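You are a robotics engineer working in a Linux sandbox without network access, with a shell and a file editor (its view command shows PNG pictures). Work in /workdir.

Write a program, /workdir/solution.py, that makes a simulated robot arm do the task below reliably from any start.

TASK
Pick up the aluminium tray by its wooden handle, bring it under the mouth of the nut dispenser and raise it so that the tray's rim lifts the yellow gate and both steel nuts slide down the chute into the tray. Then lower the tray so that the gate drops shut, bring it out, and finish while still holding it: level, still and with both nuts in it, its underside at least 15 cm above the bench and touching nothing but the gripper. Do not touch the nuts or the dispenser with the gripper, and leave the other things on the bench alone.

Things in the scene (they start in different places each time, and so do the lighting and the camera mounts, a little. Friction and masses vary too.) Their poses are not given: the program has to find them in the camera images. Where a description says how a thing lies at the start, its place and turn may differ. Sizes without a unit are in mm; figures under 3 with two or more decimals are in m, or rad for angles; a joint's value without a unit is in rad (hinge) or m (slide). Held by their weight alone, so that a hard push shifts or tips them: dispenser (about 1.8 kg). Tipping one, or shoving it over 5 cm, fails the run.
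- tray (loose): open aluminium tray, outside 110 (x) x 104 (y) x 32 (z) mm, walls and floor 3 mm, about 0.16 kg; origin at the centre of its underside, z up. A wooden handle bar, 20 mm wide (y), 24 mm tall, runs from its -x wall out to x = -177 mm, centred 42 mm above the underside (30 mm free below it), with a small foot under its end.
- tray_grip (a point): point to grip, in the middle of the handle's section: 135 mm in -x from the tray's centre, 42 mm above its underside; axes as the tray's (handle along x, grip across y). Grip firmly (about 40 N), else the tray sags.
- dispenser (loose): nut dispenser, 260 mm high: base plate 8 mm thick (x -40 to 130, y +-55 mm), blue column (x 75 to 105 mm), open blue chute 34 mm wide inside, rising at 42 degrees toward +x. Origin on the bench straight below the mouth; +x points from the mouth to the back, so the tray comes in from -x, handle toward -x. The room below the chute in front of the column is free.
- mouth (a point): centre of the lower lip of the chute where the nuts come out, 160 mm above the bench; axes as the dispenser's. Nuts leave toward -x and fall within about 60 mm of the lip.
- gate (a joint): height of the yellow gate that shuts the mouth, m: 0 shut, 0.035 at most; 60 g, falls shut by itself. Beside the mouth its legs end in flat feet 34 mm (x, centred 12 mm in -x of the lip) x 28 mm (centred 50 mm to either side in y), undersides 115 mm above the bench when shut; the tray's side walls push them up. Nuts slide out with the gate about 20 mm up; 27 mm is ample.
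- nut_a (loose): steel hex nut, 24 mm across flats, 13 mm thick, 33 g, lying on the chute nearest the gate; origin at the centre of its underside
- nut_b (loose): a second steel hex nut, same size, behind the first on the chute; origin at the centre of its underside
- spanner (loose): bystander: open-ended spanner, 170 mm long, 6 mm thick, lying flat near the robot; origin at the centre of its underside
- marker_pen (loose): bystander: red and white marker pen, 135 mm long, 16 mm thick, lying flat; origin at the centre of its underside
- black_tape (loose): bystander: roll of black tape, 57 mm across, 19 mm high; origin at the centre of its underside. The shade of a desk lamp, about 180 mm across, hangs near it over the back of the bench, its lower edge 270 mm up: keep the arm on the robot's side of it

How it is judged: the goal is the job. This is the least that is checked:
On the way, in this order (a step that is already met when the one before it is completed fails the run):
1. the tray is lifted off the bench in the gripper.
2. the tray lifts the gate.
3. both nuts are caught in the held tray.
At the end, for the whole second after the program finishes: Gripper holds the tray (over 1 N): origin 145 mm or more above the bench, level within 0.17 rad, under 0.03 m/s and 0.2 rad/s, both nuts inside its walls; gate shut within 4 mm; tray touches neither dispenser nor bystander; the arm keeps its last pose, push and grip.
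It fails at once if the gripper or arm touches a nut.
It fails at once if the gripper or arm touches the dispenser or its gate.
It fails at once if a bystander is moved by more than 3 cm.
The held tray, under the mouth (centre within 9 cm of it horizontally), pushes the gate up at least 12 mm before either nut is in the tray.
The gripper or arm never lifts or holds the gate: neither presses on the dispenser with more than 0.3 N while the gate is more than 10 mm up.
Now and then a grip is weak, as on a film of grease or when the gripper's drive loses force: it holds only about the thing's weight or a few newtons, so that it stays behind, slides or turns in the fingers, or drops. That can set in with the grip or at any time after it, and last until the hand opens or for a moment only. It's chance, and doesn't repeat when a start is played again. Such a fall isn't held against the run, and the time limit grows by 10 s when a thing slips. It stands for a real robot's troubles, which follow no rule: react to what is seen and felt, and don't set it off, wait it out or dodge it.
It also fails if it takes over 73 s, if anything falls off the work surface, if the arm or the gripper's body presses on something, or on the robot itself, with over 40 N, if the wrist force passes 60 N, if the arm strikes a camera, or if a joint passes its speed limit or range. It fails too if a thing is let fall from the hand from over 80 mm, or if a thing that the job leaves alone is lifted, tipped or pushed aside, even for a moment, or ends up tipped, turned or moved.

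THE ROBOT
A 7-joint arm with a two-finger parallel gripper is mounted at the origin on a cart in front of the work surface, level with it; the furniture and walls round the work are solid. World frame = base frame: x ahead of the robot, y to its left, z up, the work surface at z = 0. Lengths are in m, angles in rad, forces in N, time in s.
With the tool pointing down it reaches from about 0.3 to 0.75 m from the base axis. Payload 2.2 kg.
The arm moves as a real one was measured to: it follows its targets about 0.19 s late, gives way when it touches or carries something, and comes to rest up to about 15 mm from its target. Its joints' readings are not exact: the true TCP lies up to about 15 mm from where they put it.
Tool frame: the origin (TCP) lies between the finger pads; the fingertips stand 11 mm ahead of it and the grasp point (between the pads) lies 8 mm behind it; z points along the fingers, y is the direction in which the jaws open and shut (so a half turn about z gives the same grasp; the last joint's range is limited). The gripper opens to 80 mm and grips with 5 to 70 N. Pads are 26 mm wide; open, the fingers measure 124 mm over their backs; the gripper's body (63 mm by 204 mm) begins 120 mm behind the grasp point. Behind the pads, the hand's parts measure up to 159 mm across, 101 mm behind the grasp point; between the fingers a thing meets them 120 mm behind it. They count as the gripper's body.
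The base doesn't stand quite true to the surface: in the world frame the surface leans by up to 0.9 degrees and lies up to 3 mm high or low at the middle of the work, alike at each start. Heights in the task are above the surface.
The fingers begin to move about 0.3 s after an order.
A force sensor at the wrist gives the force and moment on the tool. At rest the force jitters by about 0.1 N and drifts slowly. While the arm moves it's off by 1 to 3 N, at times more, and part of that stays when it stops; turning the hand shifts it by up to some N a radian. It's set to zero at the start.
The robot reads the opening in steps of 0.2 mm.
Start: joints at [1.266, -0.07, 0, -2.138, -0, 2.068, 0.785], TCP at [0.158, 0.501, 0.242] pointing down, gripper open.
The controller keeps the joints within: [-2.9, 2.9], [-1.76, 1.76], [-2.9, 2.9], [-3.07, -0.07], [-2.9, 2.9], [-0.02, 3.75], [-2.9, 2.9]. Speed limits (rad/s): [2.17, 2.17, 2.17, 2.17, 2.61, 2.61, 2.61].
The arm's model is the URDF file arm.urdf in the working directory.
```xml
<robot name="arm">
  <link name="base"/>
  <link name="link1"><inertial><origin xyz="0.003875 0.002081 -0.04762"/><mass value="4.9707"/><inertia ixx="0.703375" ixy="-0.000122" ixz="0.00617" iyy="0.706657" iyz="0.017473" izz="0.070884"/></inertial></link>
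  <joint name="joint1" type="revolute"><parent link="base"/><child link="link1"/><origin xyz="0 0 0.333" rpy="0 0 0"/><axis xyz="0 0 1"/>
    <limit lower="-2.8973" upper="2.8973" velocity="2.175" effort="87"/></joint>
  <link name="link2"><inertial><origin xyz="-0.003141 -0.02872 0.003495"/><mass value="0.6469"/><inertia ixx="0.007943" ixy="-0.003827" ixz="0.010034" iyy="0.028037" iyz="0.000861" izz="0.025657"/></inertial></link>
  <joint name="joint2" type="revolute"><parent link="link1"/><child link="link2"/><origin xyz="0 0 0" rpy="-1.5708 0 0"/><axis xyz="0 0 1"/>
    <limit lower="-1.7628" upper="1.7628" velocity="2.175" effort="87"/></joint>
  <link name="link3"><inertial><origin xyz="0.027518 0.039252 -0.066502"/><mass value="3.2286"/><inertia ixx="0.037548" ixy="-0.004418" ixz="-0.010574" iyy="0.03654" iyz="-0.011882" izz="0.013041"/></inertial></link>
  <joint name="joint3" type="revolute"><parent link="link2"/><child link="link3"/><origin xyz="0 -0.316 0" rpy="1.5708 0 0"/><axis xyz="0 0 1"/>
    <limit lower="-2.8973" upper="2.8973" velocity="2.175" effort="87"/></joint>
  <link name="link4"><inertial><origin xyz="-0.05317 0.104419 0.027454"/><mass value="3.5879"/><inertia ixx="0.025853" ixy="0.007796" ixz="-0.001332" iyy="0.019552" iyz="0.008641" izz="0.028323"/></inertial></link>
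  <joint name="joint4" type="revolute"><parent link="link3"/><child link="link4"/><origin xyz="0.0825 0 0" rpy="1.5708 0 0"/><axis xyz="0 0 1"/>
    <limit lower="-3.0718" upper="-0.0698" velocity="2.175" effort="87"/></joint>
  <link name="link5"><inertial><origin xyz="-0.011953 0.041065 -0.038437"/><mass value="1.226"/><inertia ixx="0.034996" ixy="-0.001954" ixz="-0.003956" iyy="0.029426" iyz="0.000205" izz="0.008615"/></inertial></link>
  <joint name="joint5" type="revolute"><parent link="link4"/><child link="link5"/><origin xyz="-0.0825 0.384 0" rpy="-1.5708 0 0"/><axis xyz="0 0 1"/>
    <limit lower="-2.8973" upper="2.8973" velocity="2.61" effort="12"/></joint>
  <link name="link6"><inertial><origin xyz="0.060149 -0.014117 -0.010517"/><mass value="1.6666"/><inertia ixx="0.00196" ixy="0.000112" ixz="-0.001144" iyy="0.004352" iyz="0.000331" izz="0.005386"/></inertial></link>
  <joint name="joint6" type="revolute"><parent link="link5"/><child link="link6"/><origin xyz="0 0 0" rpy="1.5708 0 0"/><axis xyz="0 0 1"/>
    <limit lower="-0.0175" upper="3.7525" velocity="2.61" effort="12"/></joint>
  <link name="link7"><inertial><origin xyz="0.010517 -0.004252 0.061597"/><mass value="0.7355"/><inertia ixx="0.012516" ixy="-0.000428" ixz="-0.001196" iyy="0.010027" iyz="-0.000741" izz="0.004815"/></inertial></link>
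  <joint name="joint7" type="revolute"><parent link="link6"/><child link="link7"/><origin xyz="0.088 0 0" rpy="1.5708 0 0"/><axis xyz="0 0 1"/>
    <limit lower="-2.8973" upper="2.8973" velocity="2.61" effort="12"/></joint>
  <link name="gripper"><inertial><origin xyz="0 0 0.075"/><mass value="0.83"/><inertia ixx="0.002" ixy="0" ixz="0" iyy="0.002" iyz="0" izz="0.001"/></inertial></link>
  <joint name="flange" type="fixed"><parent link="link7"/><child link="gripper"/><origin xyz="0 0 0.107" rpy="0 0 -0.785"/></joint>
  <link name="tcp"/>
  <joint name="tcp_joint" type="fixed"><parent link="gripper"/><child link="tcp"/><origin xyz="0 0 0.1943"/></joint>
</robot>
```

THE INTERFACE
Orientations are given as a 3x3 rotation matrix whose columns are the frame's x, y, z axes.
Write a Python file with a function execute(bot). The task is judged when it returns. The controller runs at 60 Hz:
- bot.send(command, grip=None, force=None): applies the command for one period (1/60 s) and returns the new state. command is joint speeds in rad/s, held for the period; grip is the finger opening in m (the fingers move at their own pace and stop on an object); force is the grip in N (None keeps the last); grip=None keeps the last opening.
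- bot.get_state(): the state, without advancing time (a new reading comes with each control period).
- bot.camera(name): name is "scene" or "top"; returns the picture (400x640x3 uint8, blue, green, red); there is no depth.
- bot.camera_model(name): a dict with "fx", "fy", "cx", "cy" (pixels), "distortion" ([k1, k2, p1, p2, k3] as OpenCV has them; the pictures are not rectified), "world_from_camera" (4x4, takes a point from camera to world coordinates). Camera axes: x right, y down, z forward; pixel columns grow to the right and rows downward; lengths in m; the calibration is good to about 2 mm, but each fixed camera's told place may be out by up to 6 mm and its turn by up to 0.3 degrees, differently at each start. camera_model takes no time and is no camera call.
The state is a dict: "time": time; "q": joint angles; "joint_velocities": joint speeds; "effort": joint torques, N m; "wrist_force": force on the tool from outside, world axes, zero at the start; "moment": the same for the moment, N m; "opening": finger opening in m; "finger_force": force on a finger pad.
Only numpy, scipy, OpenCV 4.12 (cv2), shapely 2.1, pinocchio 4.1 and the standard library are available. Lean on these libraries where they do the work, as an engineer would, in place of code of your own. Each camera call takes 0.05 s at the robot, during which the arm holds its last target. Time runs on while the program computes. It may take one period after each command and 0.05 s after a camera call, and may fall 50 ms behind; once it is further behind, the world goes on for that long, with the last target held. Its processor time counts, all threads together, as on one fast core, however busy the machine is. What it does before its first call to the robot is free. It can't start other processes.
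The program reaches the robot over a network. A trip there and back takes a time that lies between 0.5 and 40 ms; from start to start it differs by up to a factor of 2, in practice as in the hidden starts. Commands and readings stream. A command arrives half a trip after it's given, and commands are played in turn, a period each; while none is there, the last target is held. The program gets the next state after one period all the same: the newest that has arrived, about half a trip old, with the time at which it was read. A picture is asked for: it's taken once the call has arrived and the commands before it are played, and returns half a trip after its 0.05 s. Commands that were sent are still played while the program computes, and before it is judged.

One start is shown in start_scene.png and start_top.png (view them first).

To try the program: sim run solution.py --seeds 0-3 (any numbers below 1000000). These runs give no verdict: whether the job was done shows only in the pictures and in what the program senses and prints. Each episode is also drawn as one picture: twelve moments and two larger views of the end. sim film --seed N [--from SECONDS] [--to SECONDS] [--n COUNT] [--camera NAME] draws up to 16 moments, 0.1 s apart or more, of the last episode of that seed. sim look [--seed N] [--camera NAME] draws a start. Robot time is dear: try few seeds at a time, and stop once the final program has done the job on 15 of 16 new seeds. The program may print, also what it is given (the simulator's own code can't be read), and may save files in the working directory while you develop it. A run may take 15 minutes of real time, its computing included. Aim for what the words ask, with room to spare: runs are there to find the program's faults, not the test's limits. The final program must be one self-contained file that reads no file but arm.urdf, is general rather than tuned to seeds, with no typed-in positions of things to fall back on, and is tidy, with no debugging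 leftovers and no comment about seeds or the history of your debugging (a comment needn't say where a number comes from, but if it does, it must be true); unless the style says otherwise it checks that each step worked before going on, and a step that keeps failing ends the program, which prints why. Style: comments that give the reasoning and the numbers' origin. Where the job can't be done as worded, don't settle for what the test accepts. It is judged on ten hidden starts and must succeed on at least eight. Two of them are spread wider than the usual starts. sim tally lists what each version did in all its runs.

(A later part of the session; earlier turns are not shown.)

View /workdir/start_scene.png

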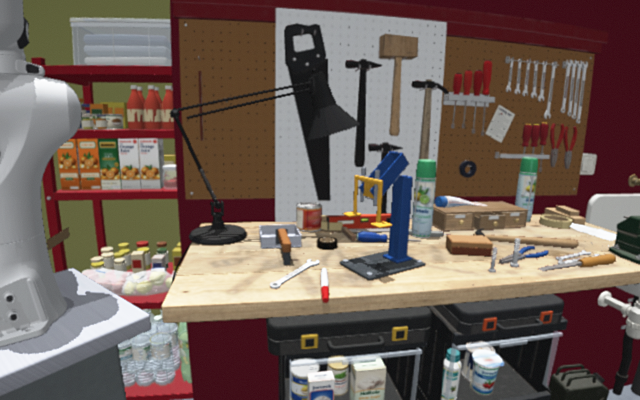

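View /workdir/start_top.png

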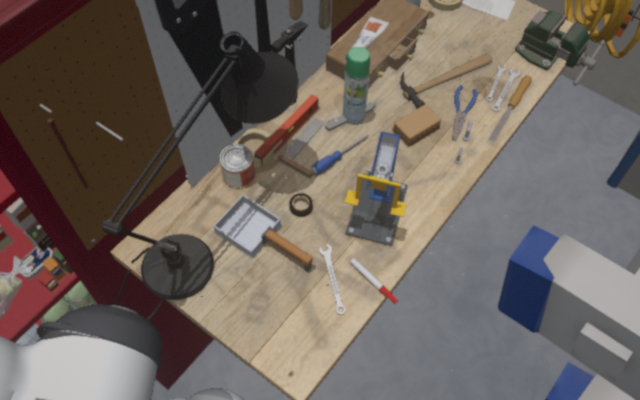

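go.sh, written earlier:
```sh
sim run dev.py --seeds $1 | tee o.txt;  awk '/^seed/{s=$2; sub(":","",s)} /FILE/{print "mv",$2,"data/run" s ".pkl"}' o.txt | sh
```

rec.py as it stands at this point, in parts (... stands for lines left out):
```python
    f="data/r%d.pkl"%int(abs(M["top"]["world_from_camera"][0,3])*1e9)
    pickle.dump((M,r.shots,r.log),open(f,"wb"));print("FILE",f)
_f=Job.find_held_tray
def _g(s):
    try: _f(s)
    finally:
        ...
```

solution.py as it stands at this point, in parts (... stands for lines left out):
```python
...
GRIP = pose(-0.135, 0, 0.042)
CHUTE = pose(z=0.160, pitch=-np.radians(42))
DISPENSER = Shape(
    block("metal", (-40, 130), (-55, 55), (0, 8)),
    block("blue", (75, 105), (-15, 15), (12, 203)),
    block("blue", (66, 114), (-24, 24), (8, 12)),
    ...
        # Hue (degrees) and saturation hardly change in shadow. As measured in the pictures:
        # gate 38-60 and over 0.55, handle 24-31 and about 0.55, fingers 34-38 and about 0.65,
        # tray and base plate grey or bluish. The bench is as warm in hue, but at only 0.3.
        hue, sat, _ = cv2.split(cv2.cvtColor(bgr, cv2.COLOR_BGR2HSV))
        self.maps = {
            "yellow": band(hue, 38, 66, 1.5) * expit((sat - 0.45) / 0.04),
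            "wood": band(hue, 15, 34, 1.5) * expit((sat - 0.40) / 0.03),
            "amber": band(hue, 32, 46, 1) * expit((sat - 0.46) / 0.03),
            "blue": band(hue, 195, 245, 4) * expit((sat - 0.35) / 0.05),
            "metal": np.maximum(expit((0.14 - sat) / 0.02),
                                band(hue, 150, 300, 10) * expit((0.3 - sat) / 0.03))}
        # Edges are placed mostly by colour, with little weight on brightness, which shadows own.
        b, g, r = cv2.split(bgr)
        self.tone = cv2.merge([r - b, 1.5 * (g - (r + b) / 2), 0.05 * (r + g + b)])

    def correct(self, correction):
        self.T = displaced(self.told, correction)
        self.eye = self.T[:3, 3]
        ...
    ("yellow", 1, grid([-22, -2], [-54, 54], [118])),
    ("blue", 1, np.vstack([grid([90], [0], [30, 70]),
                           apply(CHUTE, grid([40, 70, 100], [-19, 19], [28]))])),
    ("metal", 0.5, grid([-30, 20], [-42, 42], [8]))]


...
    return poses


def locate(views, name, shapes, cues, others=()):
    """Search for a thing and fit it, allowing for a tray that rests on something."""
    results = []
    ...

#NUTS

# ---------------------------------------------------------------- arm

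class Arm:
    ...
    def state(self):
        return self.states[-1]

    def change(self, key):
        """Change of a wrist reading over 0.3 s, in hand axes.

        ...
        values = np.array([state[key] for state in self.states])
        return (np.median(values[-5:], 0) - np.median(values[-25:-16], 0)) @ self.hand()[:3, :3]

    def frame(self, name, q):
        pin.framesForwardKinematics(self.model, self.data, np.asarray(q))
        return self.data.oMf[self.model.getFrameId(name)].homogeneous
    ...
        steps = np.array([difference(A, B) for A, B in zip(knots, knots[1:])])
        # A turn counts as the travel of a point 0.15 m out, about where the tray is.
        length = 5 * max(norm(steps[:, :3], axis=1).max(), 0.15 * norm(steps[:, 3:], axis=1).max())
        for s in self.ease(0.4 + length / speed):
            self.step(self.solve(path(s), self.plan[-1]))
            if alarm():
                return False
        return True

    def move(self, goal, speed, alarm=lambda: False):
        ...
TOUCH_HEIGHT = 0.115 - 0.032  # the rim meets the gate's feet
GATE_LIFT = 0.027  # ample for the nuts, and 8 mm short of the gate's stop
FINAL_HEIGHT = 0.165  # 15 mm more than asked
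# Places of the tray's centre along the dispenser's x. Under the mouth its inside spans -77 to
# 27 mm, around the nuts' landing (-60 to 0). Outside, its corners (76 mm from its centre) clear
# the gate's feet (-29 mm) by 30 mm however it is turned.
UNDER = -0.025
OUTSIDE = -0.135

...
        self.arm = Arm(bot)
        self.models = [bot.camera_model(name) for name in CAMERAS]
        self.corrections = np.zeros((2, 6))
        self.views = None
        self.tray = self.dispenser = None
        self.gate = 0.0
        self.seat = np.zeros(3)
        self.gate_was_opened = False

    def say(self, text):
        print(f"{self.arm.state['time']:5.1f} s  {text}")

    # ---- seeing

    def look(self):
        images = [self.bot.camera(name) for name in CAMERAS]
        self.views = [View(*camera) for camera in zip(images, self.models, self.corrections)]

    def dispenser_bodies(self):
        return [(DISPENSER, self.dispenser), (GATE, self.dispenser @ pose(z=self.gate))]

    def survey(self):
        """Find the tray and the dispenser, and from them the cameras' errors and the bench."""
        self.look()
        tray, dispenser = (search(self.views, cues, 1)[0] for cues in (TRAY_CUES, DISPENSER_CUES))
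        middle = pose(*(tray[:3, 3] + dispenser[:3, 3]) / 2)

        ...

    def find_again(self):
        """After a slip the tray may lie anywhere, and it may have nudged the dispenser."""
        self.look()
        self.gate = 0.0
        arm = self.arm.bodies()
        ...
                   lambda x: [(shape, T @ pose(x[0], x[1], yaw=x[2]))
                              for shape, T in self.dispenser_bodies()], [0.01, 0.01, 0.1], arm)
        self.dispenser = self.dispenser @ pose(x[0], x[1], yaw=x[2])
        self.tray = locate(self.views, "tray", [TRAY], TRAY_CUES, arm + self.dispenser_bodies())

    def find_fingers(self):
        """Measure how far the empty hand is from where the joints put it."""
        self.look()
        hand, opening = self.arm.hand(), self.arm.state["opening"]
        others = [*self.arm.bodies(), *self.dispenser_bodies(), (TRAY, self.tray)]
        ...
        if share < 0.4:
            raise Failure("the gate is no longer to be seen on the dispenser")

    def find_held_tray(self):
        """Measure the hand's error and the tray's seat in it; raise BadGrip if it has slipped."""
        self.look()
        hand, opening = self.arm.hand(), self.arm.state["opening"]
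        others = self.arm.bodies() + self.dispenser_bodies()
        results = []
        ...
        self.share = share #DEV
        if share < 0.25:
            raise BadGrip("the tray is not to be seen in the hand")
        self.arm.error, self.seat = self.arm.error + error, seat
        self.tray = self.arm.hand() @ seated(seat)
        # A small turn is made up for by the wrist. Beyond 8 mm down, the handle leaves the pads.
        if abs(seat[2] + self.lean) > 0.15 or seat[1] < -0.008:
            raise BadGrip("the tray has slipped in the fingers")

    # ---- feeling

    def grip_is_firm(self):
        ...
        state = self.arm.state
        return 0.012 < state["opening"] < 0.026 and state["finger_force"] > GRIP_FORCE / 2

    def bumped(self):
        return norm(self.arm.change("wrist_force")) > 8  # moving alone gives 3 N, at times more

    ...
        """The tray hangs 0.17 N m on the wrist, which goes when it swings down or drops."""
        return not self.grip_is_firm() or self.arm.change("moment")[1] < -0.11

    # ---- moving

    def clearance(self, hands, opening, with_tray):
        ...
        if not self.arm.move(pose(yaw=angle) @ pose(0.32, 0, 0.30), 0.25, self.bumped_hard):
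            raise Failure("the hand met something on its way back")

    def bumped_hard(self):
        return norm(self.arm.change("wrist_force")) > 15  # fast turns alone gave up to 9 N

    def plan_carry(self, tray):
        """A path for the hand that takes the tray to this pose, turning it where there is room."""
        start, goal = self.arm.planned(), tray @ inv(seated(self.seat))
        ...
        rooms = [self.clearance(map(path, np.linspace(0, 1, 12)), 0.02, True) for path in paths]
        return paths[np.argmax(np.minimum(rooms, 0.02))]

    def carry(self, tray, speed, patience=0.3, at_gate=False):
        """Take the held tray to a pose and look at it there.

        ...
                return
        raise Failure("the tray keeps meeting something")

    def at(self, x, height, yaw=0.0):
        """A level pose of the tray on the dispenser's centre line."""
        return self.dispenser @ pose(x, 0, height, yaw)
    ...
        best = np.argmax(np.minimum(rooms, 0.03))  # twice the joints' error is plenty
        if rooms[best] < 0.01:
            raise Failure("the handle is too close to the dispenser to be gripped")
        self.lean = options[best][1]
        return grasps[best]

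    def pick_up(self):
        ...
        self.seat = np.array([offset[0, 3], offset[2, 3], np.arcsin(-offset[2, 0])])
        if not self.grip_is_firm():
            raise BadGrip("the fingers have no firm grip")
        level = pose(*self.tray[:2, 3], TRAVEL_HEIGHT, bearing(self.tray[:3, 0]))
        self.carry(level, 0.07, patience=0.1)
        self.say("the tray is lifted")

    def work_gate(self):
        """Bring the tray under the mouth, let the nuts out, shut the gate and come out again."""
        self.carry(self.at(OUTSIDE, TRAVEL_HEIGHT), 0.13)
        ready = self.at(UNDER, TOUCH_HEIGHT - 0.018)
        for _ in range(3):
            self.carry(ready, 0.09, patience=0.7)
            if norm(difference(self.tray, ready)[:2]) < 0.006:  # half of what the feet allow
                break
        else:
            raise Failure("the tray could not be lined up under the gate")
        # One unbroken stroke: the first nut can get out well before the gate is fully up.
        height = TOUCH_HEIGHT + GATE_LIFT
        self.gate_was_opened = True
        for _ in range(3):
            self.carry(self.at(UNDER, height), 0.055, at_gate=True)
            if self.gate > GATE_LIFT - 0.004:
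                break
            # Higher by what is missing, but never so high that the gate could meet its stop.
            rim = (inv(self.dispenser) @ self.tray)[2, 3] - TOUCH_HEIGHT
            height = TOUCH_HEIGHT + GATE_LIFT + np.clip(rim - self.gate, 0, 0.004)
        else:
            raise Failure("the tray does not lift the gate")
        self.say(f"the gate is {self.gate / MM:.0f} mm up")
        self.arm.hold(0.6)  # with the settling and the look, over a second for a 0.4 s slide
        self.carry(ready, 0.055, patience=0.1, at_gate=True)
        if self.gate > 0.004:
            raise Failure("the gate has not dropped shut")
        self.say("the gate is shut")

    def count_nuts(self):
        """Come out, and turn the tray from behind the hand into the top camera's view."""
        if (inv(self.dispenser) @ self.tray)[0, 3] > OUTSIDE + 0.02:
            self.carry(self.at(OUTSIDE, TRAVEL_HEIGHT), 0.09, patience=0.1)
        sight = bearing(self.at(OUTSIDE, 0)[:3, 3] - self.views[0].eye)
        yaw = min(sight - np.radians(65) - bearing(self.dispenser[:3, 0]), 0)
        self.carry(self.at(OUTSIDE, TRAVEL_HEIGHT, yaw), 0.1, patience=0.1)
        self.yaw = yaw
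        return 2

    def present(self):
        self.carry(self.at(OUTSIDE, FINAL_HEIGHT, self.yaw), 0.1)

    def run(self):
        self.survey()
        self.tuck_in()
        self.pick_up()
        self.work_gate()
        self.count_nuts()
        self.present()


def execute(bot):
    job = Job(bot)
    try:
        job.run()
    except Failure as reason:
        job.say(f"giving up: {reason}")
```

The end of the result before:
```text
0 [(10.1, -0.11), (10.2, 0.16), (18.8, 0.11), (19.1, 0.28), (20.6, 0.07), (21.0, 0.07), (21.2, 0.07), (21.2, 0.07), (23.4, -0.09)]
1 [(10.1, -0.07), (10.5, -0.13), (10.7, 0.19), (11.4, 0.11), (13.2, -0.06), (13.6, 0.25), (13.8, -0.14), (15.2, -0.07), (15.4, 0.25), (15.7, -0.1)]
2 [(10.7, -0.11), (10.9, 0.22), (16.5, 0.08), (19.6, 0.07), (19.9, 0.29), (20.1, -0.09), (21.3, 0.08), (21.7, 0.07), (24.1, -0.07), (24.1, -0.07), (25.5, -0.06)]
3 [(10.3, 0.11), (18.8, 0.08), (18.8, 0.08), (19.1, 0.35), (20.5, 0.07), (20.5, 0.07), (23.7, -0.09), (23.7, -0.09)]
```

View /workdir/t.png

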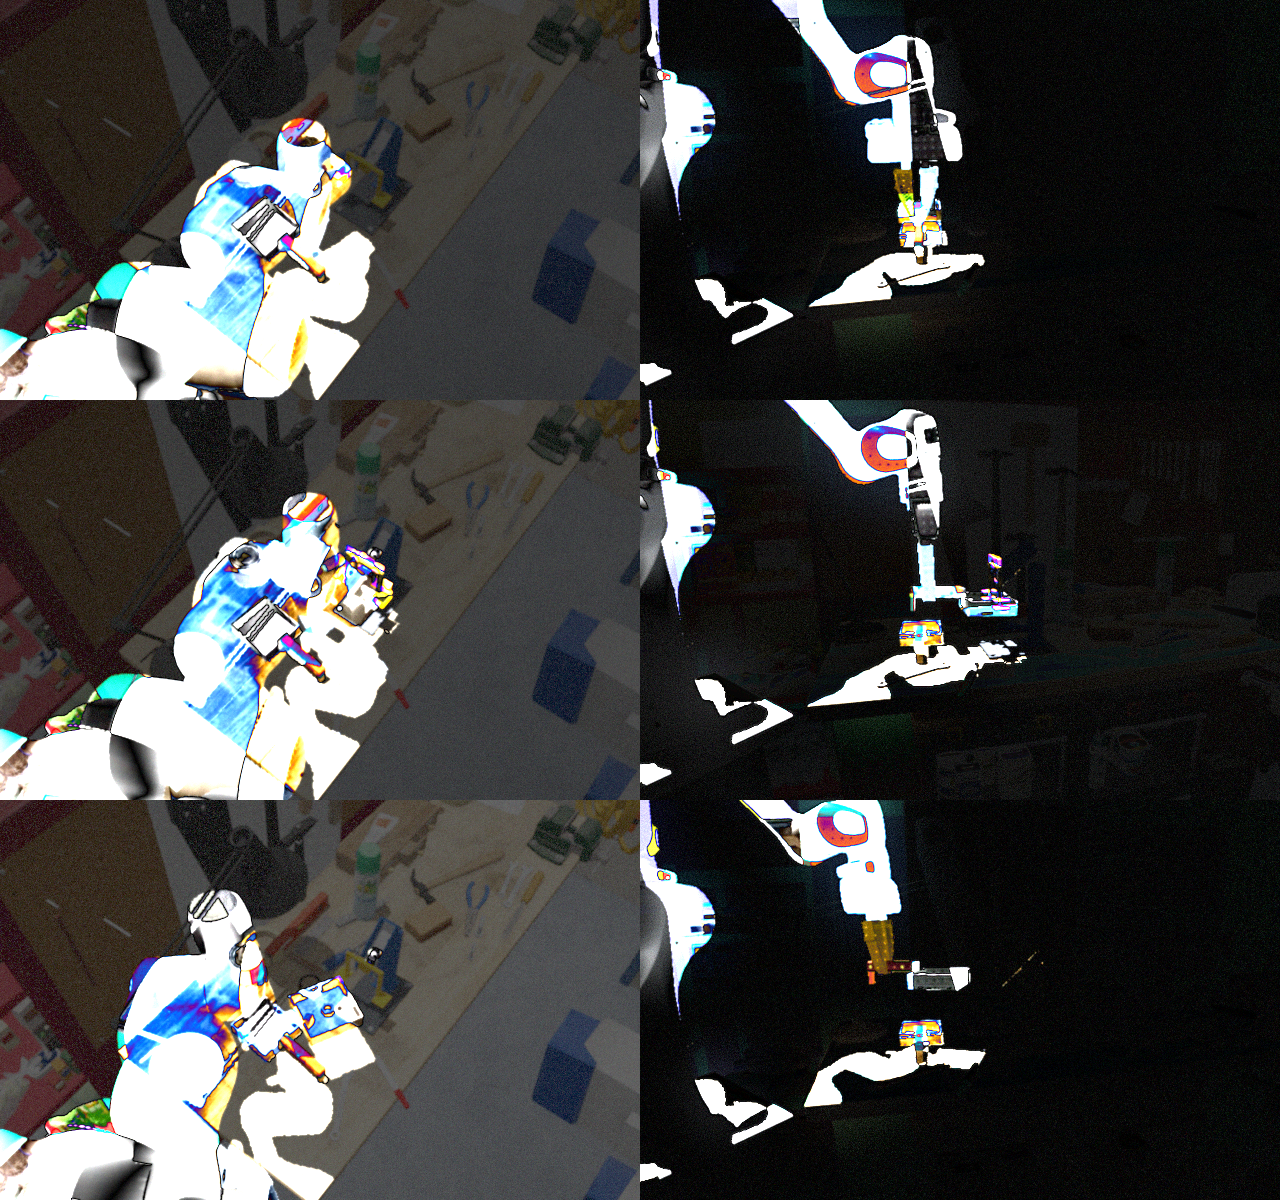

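```bash
cd /workdir; python3 - <<'E'
s=open("solution.py").read()
def rep(a,b,n=1):
    global s
    assert s.count(a)==n,(a,s.count(a)); s=s.replace(a,b)
def between(a,b,new):
    global s
    i=s.index(a);j=s.index(b,i);s=s[:i]+new+s[j:]
rep('block("metal", (-40, 130)','block("grey", (-40, 130)')
rep('("metal", 0.5, grid([-30, 20]','("grey", 0.5, grid([-30, 20]')
rep('hue, sat, _ = cv2','hue, sat, value = cv2')
rep('''            "metal": np.maximum(expit((0.14 - sat) / 0.02),
                                band(hue, 150, 300, 10) * expit((0.3 - sat) / 0.03))}
''','''            "grey": np.maximum(expit((0.14 - sat) / 0.02),
                               band(hue, 150, 300, 10) * expit((0.3 - sat) / 0.03))}
        self.maps["metal"] = self.maps["grey"] * expit((value - 50) / 6)  # not the black things
''')
rep('''    def correct(self, correction):''','''    def ignore_background(self, earlier):
        """Look for the hand and the held tray only where the picture differs from `earlier`.

        They are otherwise lost against the pegboards, which are of the same grey and brown.
        """
        now, then = self.image.astype(np.float32), earlier.image.astype(np.float32)
        exposure = np.median((now[::8, ::8] + 1) / (then[::8, ::8] + 1))
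        change = cv2.GaussianBlur(np.abs(now - exposure * then), (3, 3), 0.6)
        moved = expit(np.maximum.reduce(cv2.split(change)) - 6)  # the noise is 1 to 2 levels
        for colour in ("metal", "wood", "amber"):
            self.maps[colour] = self.maps[colour] * moved

    def correct(self, correction):''')
between("def locate(","# ---------------------------------------------------------------- arm",'''def locate_tray(views, others):
    """Search for the tray and fit it, allowing for it to rest on something."""
    results = []
    for guess in search(views, TRAY_CUES, 3):
        x, (share,) = fit(views, lambda x: [(TRAY, displaced(guess, x))],
                          [0.02, 0.02, 0.01, 0.06, 0.06, 0.2], others, (8, 6, 4, 3, 2))
        results.append((share, displaced(guess, x)))
        if share > 0.6:
            break
    share, tray = max(results, key=lambda result: result[0])
    if share < 0.4:
        raise Failure("the tray was not found standing on the bench")
    return tray


#NUTS
def nuts_in(view, tray):
    return 2

''')
between("    def change(self, key):","    def frame(",'''    def change(self, key, periods):
        """Change of a wrist reading over the last few periods, in hand axes.

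        The readings wander as the hand turns, so only quick changes mean something.
        Medians keep out single spikes.
        """
        values = np.array([state[key] for state in self.states])
        before = np.median(values[-periods - 4:1 - periods], 0)
        return (np.median(values[-3:], 0) - before) @ self.hand()[:3, :3]

''')
rep('''        for s in self.ease(0.4 + length / speed):
            self.step(self.solve(path(s), self.plan[-1]))
            if alarm():
                return False
''','''        run = self.ease(0.4 + length / speed)
        for s, rate in zip(run, np.diff(run, prepend=0)):
            self.step(self.solve(path(s), self.plan[-1]))
            if alarm():
                for ahead in rate * np.cumsum(np.linspace(0.8, 0.2, 5)):  # brake in 5 periods
                    self.step(self.solve(path(min(s + ahead, 1)), self.plan[-1]))
                self.hold(0.6)
                return False
''')
rep("        self.views = None\n","        self.views = self.first_views = None\n")
rep("        self.gate_was_opened = False\n","        self.strokes = 0  # how often the gate has been worked to the end\n")
rep('''    def look(self):
        images = [self.bot.camera(name) for name in CAMERAS]
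        self.views = [View(*camera) for camera in zip(images, self.models, self.corrections)]
''','''    def look(self, at_hand):
        images = [self.bot.camera(name) for name in CAMERAS]
        self.views = [View(*camera) for camera in zip(images, self.models, self.corrections)]
        if at_hand:
            for view, earlier in zip(self.views, self.first_views):
                view.ignore_background(earlier)
''')
rep('''        self.look()
        tray, dispenser =''','''        self.look(at_hand=False)
        self.first_views = self.views
        tray, dispenser =''')
rep('''        self.look()
        self.gate = 0.0''','''        self.look(at_hand=False)
        self.gate = 0.0''')
rep('locate(self.views, "tray", [TRAY], TRAY_CUES, arm + self.dispenser_bodies())','locate_tray(self.views, arm + self.dispenser_bodies())')
rep('''put it."""
        self.look()''','''put it."""
        self.look(at_hand=True)''')
rep('''    def find_held_tray(self):
        """Measure the hand's error and the tray's seat in it; raise BadGrip if it has slipped."""
        self.look()
''','''    def find_held_tray(self, at_gate):
        """Measure the hand's error and the tray's seat in it; raise BadGrip if it has slipped."""
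        self.look(at_hand=True)
        if at_gate:
            self.find_gate()
''')
between("        self.arm.error, self.seat = self.arm.error + error, seat","    # ---- feeling",'''        turned = abs(seat[2] - self.seat[2])
        self.arm.error, self.seat = self.arm.error + error, seat
        self.tray = self.arm.hand() @ seated(seat)
        # The nuts' landing turns even a firmly held tray by about 0.07 rad, which the wrist
        # makes up for. One that has swung from its travel height to the bench has turned by 0.3.
        # More than 10 mm down, the handle's middle nears the pads' tips.
        if turned > (0.22 if at_gate else 0.1) or seat[1] < -0.010:
            raise BadGrip("the tray has slipped in the fingers")

''')
between("    def bumped(self):","    # ---- moving",'''    def bumped(self, limit=8):
        """Slow moves alone change the force by up to about 3 N."""
        return norm(self.arm.change("wrist_force", 20)) > limit

    def bumped_hard(self):
        """Fast turns alone change the force by up to about 9 N."""
        return self.bumped(15)

    def slipping(self):
        """The tray hangs 0.17 N m on the wrist. In a slip that goes at once, and the tray then
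        knocks on the bench; moving alone changes the moment more smoothly."""
        return not -0.085 < self.arm.change("moment", 6)[1] < 0.12

''')
between("    def bumped_hard(self):\n        return norm","    def plan_carry","")
between("    def carry(self","    def at(self",'''    def carry(self, tray, speed, patience=0.1, at_bench=False, at_gate=False):
        """Take the held tray to a pose and look at it there.

        It stops and looks as soon as something feels wrong, so as not to drag a slipped tray over
        the bench. Leaving the bench and working the gate jolt the wrist as much as a slip does,
        but as these moves are vertical they can do without the moment.
        """
        def alarm():
            return (self.bumped() or not self.grip_is_firm()
                    or not (at_bench or at_gate) and self.slipping())

        for _ in range(5):
            arrived = self.arm.follow(self.plan_carry(tray), speed, alarm)
            if arrived:
                self.arm.settle(patience)
            else:
                self.say("stopped to look, as something felt wrong")
            if self.arm.state["opening"] < 0.012:
                raise BadGrip("the tray is out of the fingers")
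            self.find_held_tray(at_gate)
            if not self.grip_is_firm():
                raise BadGrip("the fingers have lost their force")
            if norm(difference(self.arm.hand(), self.arm.planned())[:3]) > 0.015:
                raise Failure("something holds the tray back")
            if arrived:
                return
        raise Failure("the tray keeps meeting something")

    def levelled(self, T, height):
        """Pose T made level with the bench, at this height above it."""
        local = inv(self.dispenser) @ T
        return self.dispenser @ pose(*local[:2, 3], height, bearing(local[:3, 0]))

    def height(self, T):
        return (inv(self.dispenser) @ T)[2, 3]

''')
rep("        self.lean = options[best][1]\n","")
rep('''        level = pose(*self.tray[:2, 3], TRAVEL_HEIGHT, bearing(self.tray[:3, 0]))
        self.carry(level, 0.07, patience=0.1)
''','''        self.carry(self.levelled(self.tray, TRAVEL_HEIGHT), 0.07, at_bench=True)
''')
between("    def work_gate(self):","def execute",'''    def work_gate(self):
        """Bring the tray under the mouth, let the nuts out and shut the gate again."""
        self.come_out()
        self.carry(self.at(OUTSIDE, TRAVEL_HEIGHT), 0.13)
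        ready = self.at(UNDER, TOUCH_HEIGHT - 0.015)
        for _ in range(3):
            self.carry(ready, 0.09, patience=0.7)
            if norm(difference(self.tray, ready)[:2]) < 0.006:  # half of what the feet allow
                break
        else:
            raise Failure("the tray could not be lined up under the gate")

        # One brisk stroke, as the first nut can start to slide with the gate only half way up.
        # The nuts' landing then knocks the tray's nose down, and a second move brings it back.
        extra = 0.0
        for _ in range(3):
            self.carry(self.at(UNDER, TOUCH_HEIGHT + GATE_LIFT + extra), 0.065, 0.3, at_gate=True)
            if self.gate > GATE_LIFT - 0.004:
                break
            # Make up for a misjudged rim, but never by so much that the gate could meet its stop.
            rim = max(self.height(self.tray @ pose(x - UNDER)) for x in (-0.029, 0.005))
            extra = np.clip(rim - TOUCH_HEIGHT - self.gate, 0, 0.003)
        self.say(f"the gate is {self.gate / MM:.0f} mm up")
        self.arm.hold(0.5)  # with the settling and the look, over a second for the nuts to slide
        self.strokes += 1

        self.carry(ready, 0.055, at_gate=True)
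        if self.gate > 0.004:
            raise Failure("the gate has not dropped shut")
        self.say("the gate is shut")

    def come_out(self):
        """If the tray is under the gate, draw it straight back."""
        x, y = (inv(self.dispenser) @ self.tray)[:2, 3]
        if x > OUTSIDE + 0.02 and abs(y) < 0.06:
            back = self.dispenser[:3, 0] * (OUTSIDE - x)
            self.carry(self.levelled(pose(*back) @ self.tray, TRAVEL_HEIGHT), 0.09)

    def count_nuts(self):
        """Turn the tray from behind the hand into the top camera's view, and look into it."""
        self.come_out()
        sight = bearing(self.at(OUTSIDE, 0)[:3, 3] - self.views[0].eye)
        yaw = min(sight - np.radians(60) - bearing(self.dispenser[:3, 0]), 0)
        self.carry(self.at(OUTSIDE, TRAVEL_HEIGHT, yaw), 0.1)
        count = nuts_in(self.views[0], self.tray)
        self.say(f"nuts seen in the tray: {count}")
        return count

    def fetch_nuts(self):
        """Work the gate, a second time if nuts are missing. Returns the number caught."""
        if not self.strokes:
            self.work_gate()
        count = self.count_nuts()
        if count < 2 and self.strokes < 2 and self.arm.state["time"] < 48:  # it takes about 20 s
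            self.work_gate()
            count = self.count_nuts()
        return count

    def present(self):
        goal = self.levelled(self.tray, FINAL_HEIGHT)
        for _ in range(3):
            self.carry(goal, 0.1)
            miss = difference(self.tray, goal)
            if miss[2] < 0.007 and norm(miss[3:]) < 0.06:
                return
        raise Failure("the tray could not be held level at its final height")

    def let_go(self):
        """Set the tray down where it is, if it is still in the fingers, and take the hand away."""
        arm = self.arm
        if arm.state["opening"] > 0.012:
            # Down until the tray's nose is on the bench, then in an arc about the nose, so that
            # the tray turns level in the pads and does not slide.
            to_nose = seated(self.seat) @ pose(0.055)
            nose = arm.planned() @ to_nose
            arm.move(pose(z=-max(self.height(nose) - 0.003, 0)) @ arm.planned(), 0.07, self.bumped)
            start = arm.planned()
            tilt = line(start @ to_nose, self.levelled(start @ to_nose, 0.003))
            arm.follow(lambda s: pose(*difference(start, tilt(s) @ inv(to_nose))[:3]) @ start,
                       0.07, self.bumped)
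        arm.hold(0.9, grip=OPENING)
        if not arm.move(pose(z=0.07) @ arm.planned(), 0.12, self.bumped):
            raise Failure("the hand is caught on the tray")
        self.tuck_in()
        arm.swing(bearing(self.tray[:3, 3]) + 0.8)  # out of the top camera's way

    def run(self):
        self.survey()
        self.tuck_in()
        for _ in range(3):  # the time allows no more grips than this
            try:
                self.pick_up()
                count = self.fetch_nuts()
                self.present()
            except BadGrip as reason:
                self.say(f"{reason}: letting go")
                self.let_go()
                self.find_again()
                continue
            if count < 2:
                raise Failure(f"only {count} of the 2 nuts can be seen in the tray")
            self.say(f"done: holding the tray {self.height(self.tray) / MM:.0f} mm up")
            return
        raise Failure("the grip failed three times")


''')
rep("UNDER = -0.025","UNDER = -0.028");rep("spans -77 to\n# 27 mm","spans -80 to\n# 24 mm")
open("solution.py","w").write(s)
s=open("rec.py").read()
s=s.replace("def _g(s):","def _g(s,*a):").replace("_f(s)","_f(s,*a)")
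s+='''_fa=Job.find_again
def _h(s):
    D=s.dispenser;_fa(s);R=inv(s.dispenser)@s.tray;print("   again",R[:3,3]*1000,pin.rpy.matrixToRpy(R[:3,:3])*1000,"disp moved",difference(D,s.dispenser)*1000)
Job.find_again=_h
_cg=Job.choose_grasp
def _k(s):
    g=_cg(s);print("   grasp",difference(np.eye(4),inv(s.tray@GRIP)@g)*1000);return g
Job.choose_grasp=_k
'''
open("rec.py","w").write(s)
E
cat solution.py rec.py > dev.py; sh go.sh 4-9
```

```text
seed 4: ran (53.2 s, 2.02 s of it while the program computed)
  peaks (forces smoothed over 0.04 s; joint_speed as a share of its limit): {'wrist_N': 2.02, 'joint_speed': 0.58}
  printed:
       grasp [ 40.   0.   0.   0. 300.  -0.]
       11.7 q 0.77 err [-7.8  6.6 -5.8  5.6  7.6 -4.3] seat [ -34.9  -13.5 -301.2] tray [-161.9  144.5   56.9] [   1.6   -4.1 1882.6] gate 0.0
     11.7 s  the tray has slipped in the fingers: letting go
       again [-161.1  140.5   -0.3] [  -3.7  -13.3 1896.6] disp moved [-0.   0.  -0.   0.   0.  -0.5]
       grasp [ 40.   0.   0.   0. 300.  -0.]
       28.1 q 0.68 err [-8.   6.9 -5.9  7.2 12.3 -6.3] seat [ -36.7  -10.6 -284.1] tray [-162.6  141.7   54.2] [   6.8   15.5 1896.7] gate 0.0
     28.1 s  the tray has slipped in the fingers: letting go
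       again [-160.5  140.2   -0.2] [   0.1  -15.8 1920.6] disp moved [ 0.  -0.   0.  -0.  -0.   0.1]
       grasp [ 40.   0.   0.   0. 300.  -0.]
       44.6 q 0.71 err [-7.9  7.  -6.   6.8 15.5 -6.9] seat [ -36.6  -10.2 -279.3] tray [-161.9  141.1   53.6] [   6.9   22.4 1921.2] gate 0.0
     44.6 s  the tray has slipped in the fingers: letting go
       again [-160.   139.4   -0.2] [   4.9  -16.2 1944.5] disp moved [-0.   0.  -0.   0.   0.  -0.1]
     51.4 s  giving up: the grip failed three times
    FILE data/r145426593.pkl
seed 5: ran (44.48 s, 1.88 s of it while the program computed)
  peaks (forces smoothed over 0.04 s; joint_speed as a share of its limit): {'wrist_N': 3.31, 'joint_speed': 0.58}
  printed:
       grasp [ 0.  0.  0. -0. -0.  0.]
     10.4 s  stopped to look, as something felt wrong
       10.4 q 0.81 err [-0.7  7.5 -8.5  6.2  5.2  7.5] seat [ 0.1 -0.6 -8.6] tray [-227.2  114.8   -1.1] [  -3.4  -12.  1418.7] gate 0.0
     10.4 s  the fingers have lost their force: letting go
       again [-230.9  111.8    0. ] [  12.5  -13.8 1418. ] disp moved [ 0.   0.   0.  -0.   0.   0.3]
       grasp [-0. -0.  0.  0. -0.  0.]
       25.6 q 0.80 err [-1.   7.5 -7.3  8.6  8.  13.5] seat [ 1.2  0.6 20.5] tray [-231.6  114.4   54.4] [   5.1   19.7 1419.5] gate 0.0
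     25.6 s  the tray is lifted
       28.3 q 0.93 err [-1.8  6.1 -6.3  8.4  8.8 12. ] seat [ 1.9  1.4 23. ] tray [-135.8   -4.1   55.7] [ -0.9   2.5 -10.5] gate 0.0
       31.1 q 0.78 err [-1.3  6.9 -5.8  8.1  9.  12.3] seat [ 2.3  0.8 31.9] tray [-25.2   0.6  64.1] [-5.9 10.8  2.4] gate 0.0
       33.0 q 0.82 err [-1.8  6.9 -5.8  8.9  9.1 11.6] seat [  1.8  -1.2 172.5] tray [-39.1  -2.5  90. ] [ -2.6 142.9  -1.4] gate 7.1
       34.6 q 0.82 err [-1.7  6.5 -5.8  8.9  9.  10.6] seat [  2.9  -1.5 184.2] tray [-29.3   0.7 110.8] [ 1.7  7.3 -0.2] gate 30.3
     34.6 s  the gate is 30 mm up
       36.9 q 0.81 err [-1.8  6.2 -6.   8.5  9.2 10.5] seat [  3.7  -0.2 186.6] tray [-26.1  -1.9  67.6] [-0.6  1.7 -1.2] gate 0.0
     36.9 s  the gate is shut
       39.1 q 0.91 err [-3.5  3.9 -6.   8.5  9.4 10. ] seat [  2.    0.5 165. ] tray [-138.3   -5.7   60.7] [  2.2 -25.8  -2.1] gate 0.0
       40.8 q 0.90 err [-3.6  3.6 -6.1  8.6  9.6  9.4] seat [  1.6  -0.2 159.5] tray [-134.9   -0.4   54. ] [   2.8   -4.7 -431.6] gate 0.0
     40.8 s  nuts seen in the tray: 2
       42.9 q 0.85 err [-3.   4.1 -5.1  8.7 10.1  9.2] seat [  1.4  -0.5 168.2] tray [-137.1   -0.1  166. ] [   1.2    8.7 -430.9] gate 0.0
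     42.9 s  done: holding the tray 166 mm up
    FILE data/r171144119.pkl
seed 6: ran (30.97 s, 1.31 s of it while the program computed)
  peaks (forces smoothed over 0.04 s; joint_speed as a share of its limit): {'wrist_N': 3.05, 'joint_speed': 0.57}
  printed:
       grasp [-0. -0.  0.  0. -0. -0.]
       11.6 q 0.79 err [-1.5  9.8 -6.2  5.6  5.4  4.4] seat [-2.6  1.4 11.3] tray [-67.5 272.6  56.3] [  3.    8.7 853.3] gate 0.0
     11.6 s  the tray is lifted
       14.3 q 0.80 err [-0.8  7.4 -4.7  6.6  5.5  4.8] seat [-2.4  1.9  9.6] tray [-136.    -2.6   58.2] [-3.4 -3.8 -5. ] gate 0.0
       17.1 q 0.71 err [ 0.2  7.8 -4.5  7.   5.7  5.2] seat [-3.4  1.8  6.6] tray [-25.1   0.2  65.7] [-0.4  1.   1.2] gate 0.0
       18.9 q 0.72 err [ 0.7  7.8 -4.8  7.6  6.5  5.7] seat [-3.3  0.8 84.8] tray [-33.7   0.4 102.4] [-0.4 74.8 -1.8] gate 19.7
       20.4 q 0.75 err [ 0.4  8.2 -5.   7.9  6.7  6.5] seat [-2.7  1.  89. ] tray [-28.7   0.7 110.5] [0.6 2.4 0.7] gate 29.1
     20.4 s  the gate is 29 mm up
       22.7 q 0.71 err [ 1.   8.3 -4.8  8.4  6.8  6.4] seat [-2.7  0.8 82.5] tray [-26.8  -0.2  67. ] [ 0.3 -6.4 -0.6] gate 0.1
     22.7 s  the gate is shut
       24.9 q 0.83 err [ 0.4  8.6 -5.   8.9  6.8  6.3] seat [-1.9  0.4 82. ] tray [-137.6    0.4   57. ] [-1.5 -5.6 -0.7] gate 0.1
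       27.3 q 0.90 err [-1.6  7.4 -5.5  9.1  6.6  5.4] seat [-0.9  0.8 76.5] tray [-136.4   -0.9   54.9] [   3.3   -2.4 -893.6] gate 0.1
     27.3 s  nuts seen in the tray: 2
       29.4 q 0.76 err [-0.7  8.6 -3.5  9.2  6.3  5.6] seat [-0.4 -1.3 84.6] tray [-137.1    0.6  165.4] [   1.6    7.2 -892.4] gate 0.1
     29.4 s  done: holding the tray 165 mm up
    FILE data/r163367955.pkl
seed 7: ran (30.82 s, 1.32 s of it while the program computed)
  peaks (forces smoothed over 0.04 s; joint_speed as a share of its limit): {'wrist_N': 3.44, 'joint_speed': 0.58}
  printed:
       grasp [ 40.   0.   0.  -0. 150.   0.]
       11.6 q 0.66 err [-2.6  8.2 -6.3  5.1  6.8 -1.6] seat [ -39.    -6.2 -146.2] tray [-111.6  202.6   54.1] [   4.4    5.5 1499.9] gate 0.0
     11.6 s  the tray is lifted
       15.7 q 0.88 err [-2.9  7.5 -5.5  6.2  6.7 -1.1] seat [ -42.    -3.6 -142.6] tray [-138.4   -1.2   58.5] [ 0.5 -0.5 -7.7] gate 0.0
       18.6 q 0.84 err [-1.6  8.  -5.9  7.6  6.2 -1. ] seat [ -42.6   -5.1 -151.7] tray [-25.2   1.9  65.3] [ 4.4 -5.4 -0.8] gate 0.0
       20.5 q 0.78 err [-1.3  7.4 -4.6  8.7  5.9 -0.9] seat [ -42.2   -5.  -104.4] tray [-31.2   0.8 108.8] [ 6.3 44.4 -1.2] gate 27.1
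     20.5 s  the gate is 27 mm up
       22.8 q 0.80 err [-1.7  8.3 -5.1  9.7  5.6 -0.8] seat [ -42.9   -3.9 -111.5] tray [-26.4  -0.4  64.9] [ 2.1 -4.3  2.3] gate 0.1
     22.8 s  the gate is shut
       25.0 q 0.89 err [-2.6  7.5 -5.6 10.1  5.5 -0.7] seat [ -42.2   -2.3 -105. ] tray [-138.5    0.2   57.2] [2.1 1.3 9.6] gate 0.1
       27.1 q 0.85 err [-3.   8.  -5.1 10.1  5.1 -0.3] seat [ -41.    -2.7 -105.7] tray [-135.1   -3.    55.2] [  -3.3   -3.  -711.4] gate 0.1
     27.1 s  nuts seen in the tray: 2
       29.3 q 0.88 err [-1.7  7.8 -4.5 10.4  4.7  0.8] seat [-41.3  -3.5 -99.1] tray [-136.4    0.3  164.9] [   9.    13.8 -714.7] gate 0.1
     29.3 s  done: holding the tray 165 mm up
    FILE data/r146297413.pkl
seed 8: ran (24.32 s, 1.11 s of it while the program computed)
  peaks (forces smoothed over 0.04 s; joint_speed as a share of its limit): {'wrist_N': 11.8, 'joint_speed': 0.59}
  printed:
       grasp [ 0. -0.  0.  0. -0. -0.]
       11.7 q 0.70 err [ 0.9  6.8 -8.5  3.3  1.9 -0.9] seat [ 1.3 -0.8  3.8] tray [-140.2  226.9   53.6] [   8.5    2.  1392.7] gate 0.0
     11.7 s  the tray is lifted
       14.3 q 0.80 err [ 1.3  6.3 -6.9  4.2  1.6 -0.1] seat [-0.8 -0.6  8.4] tray [-139.6   -1.5   56.3] [  3.5   2.2 -11. ] gate 0.0
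     16.1 s  stopped to look, as something felt wrong
       16.1 q 0.63 err [ 0.7  5.3 -6.1  5.1  2.8  0. ] seat [ -1.2  -3.1 191.9] tray [-72.3  -1.4  37.8] [  2.6 182.3   3.5] gate 0.0
     16.1 s  the tray has slipped in the fingers: letting go
     22.6 s  giving up: the tray was not found standing on the bench
    FILE data/r172235392.pkl
seed 9: ran (29.99 s, 1.3 s of it while the program computed)
  peaks (forces smoothed over 0.04 s; joint_speed as a share of its limit): {'wrist_N': 3.32, 'joint_speed': 0.58}
  printed:
       grasp [-0. -0.  0. -0.  0. -0.]
       11.2 q 0.81 err [-1.3  9.1 -5.9  6.8  4.8 -0.6] seat [  1.6  -1.8 -14.2] tray [-211.8  240.8   55.3] [   7.   -14.1 1520.5] gate 0.0
     11.2 s  the tray is lifted
       14.0 q 0.92 err [-0.7  8.1 -4.8  7.8  5.1 -0.5] seat [-0.  -0.7  2.5] tray [-138.8   -1.2   54.6] [ 0.9 15.9 -7.5] gate 0.0
       16.8 q 0.80 err [-0.6  7.8 -4.9  8.8  5.  -0.3] seat [-0.4 -0.3  6.5] tray [-26.1   0.8  65. ] [ 4.2  8.5 -1.4] gate 0.0
       18.7 q 0.78 err [ 0.3  7.5 -5.2 10.3  5.2  0.6] seat [-0.3 -0.3 85. ] tray [-33.    1.1 101.7] [ 4.7 77.1  3. ] gate 19.9
       20.1 q 0.69 err [-0.1  7.9 -5.3 11.   5.3  1.4] seat [-0.3 -0.2 86.8] tray [-29.8   0.7 110.9] [0.9 0.6 1.5] gate 29.6
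     20.1 s  the gate is 30 mm up
       22.3 q 0.83 err [-0.6  7.6 -5.5 11.6  5.5  1.5] seat [ 0.   0.2 80.3] tray [-27.3  -0.4  67.8] [ 0.5 -6.3  0.3] gate 0.3
     22.3 s  the gate is shut
       24.6 q 0.92 err [-1.2  7.7 -5.1 11.7  6.   0.6] seat [ 0.1 -0.8 70. ] tray [-137.3   -1.1   57.9] [  0.8 -14.5  -0.6] gate 0.3
       26.4 q 0.92 err [-2.1  7.1 -5.3 11.8  6.2 -0.2] seat [ 1.  -0.2 71.3] tray [-135.1   -2.    55.2] [   2.7    0.9 -581.4] gate 0.3
     26.4 s  nuts seen in the tray: 2
       28.5 q 0.84 err [-1.   7.9 -3.7 12.2  5.7  0.1] seat [ 1.8 -1.7 79.3] tray [-135.2   -2.3  165.7] [  -1.3    3.5 -579. ] gate 0.3
     28.5 s  done: holding the tray 166 mm up
    FILE data/r173530087.pkl
seed 4 drawn, picture: /workdir/pics/film_28_4.png
seed 5 drawn, picture: /workdir/pics/film_28_5.png
seed 6 drawn, picture: /workdir/pics/film_28_6.png
seed 7 drawn, picture: /workdir/pics/film_28_7.png
seed 8 drawn, picture: /workdir/pics/film_28_8.png
seed 9 drawn, picture: /workdir/pics/film_28_9.png
6 run
```

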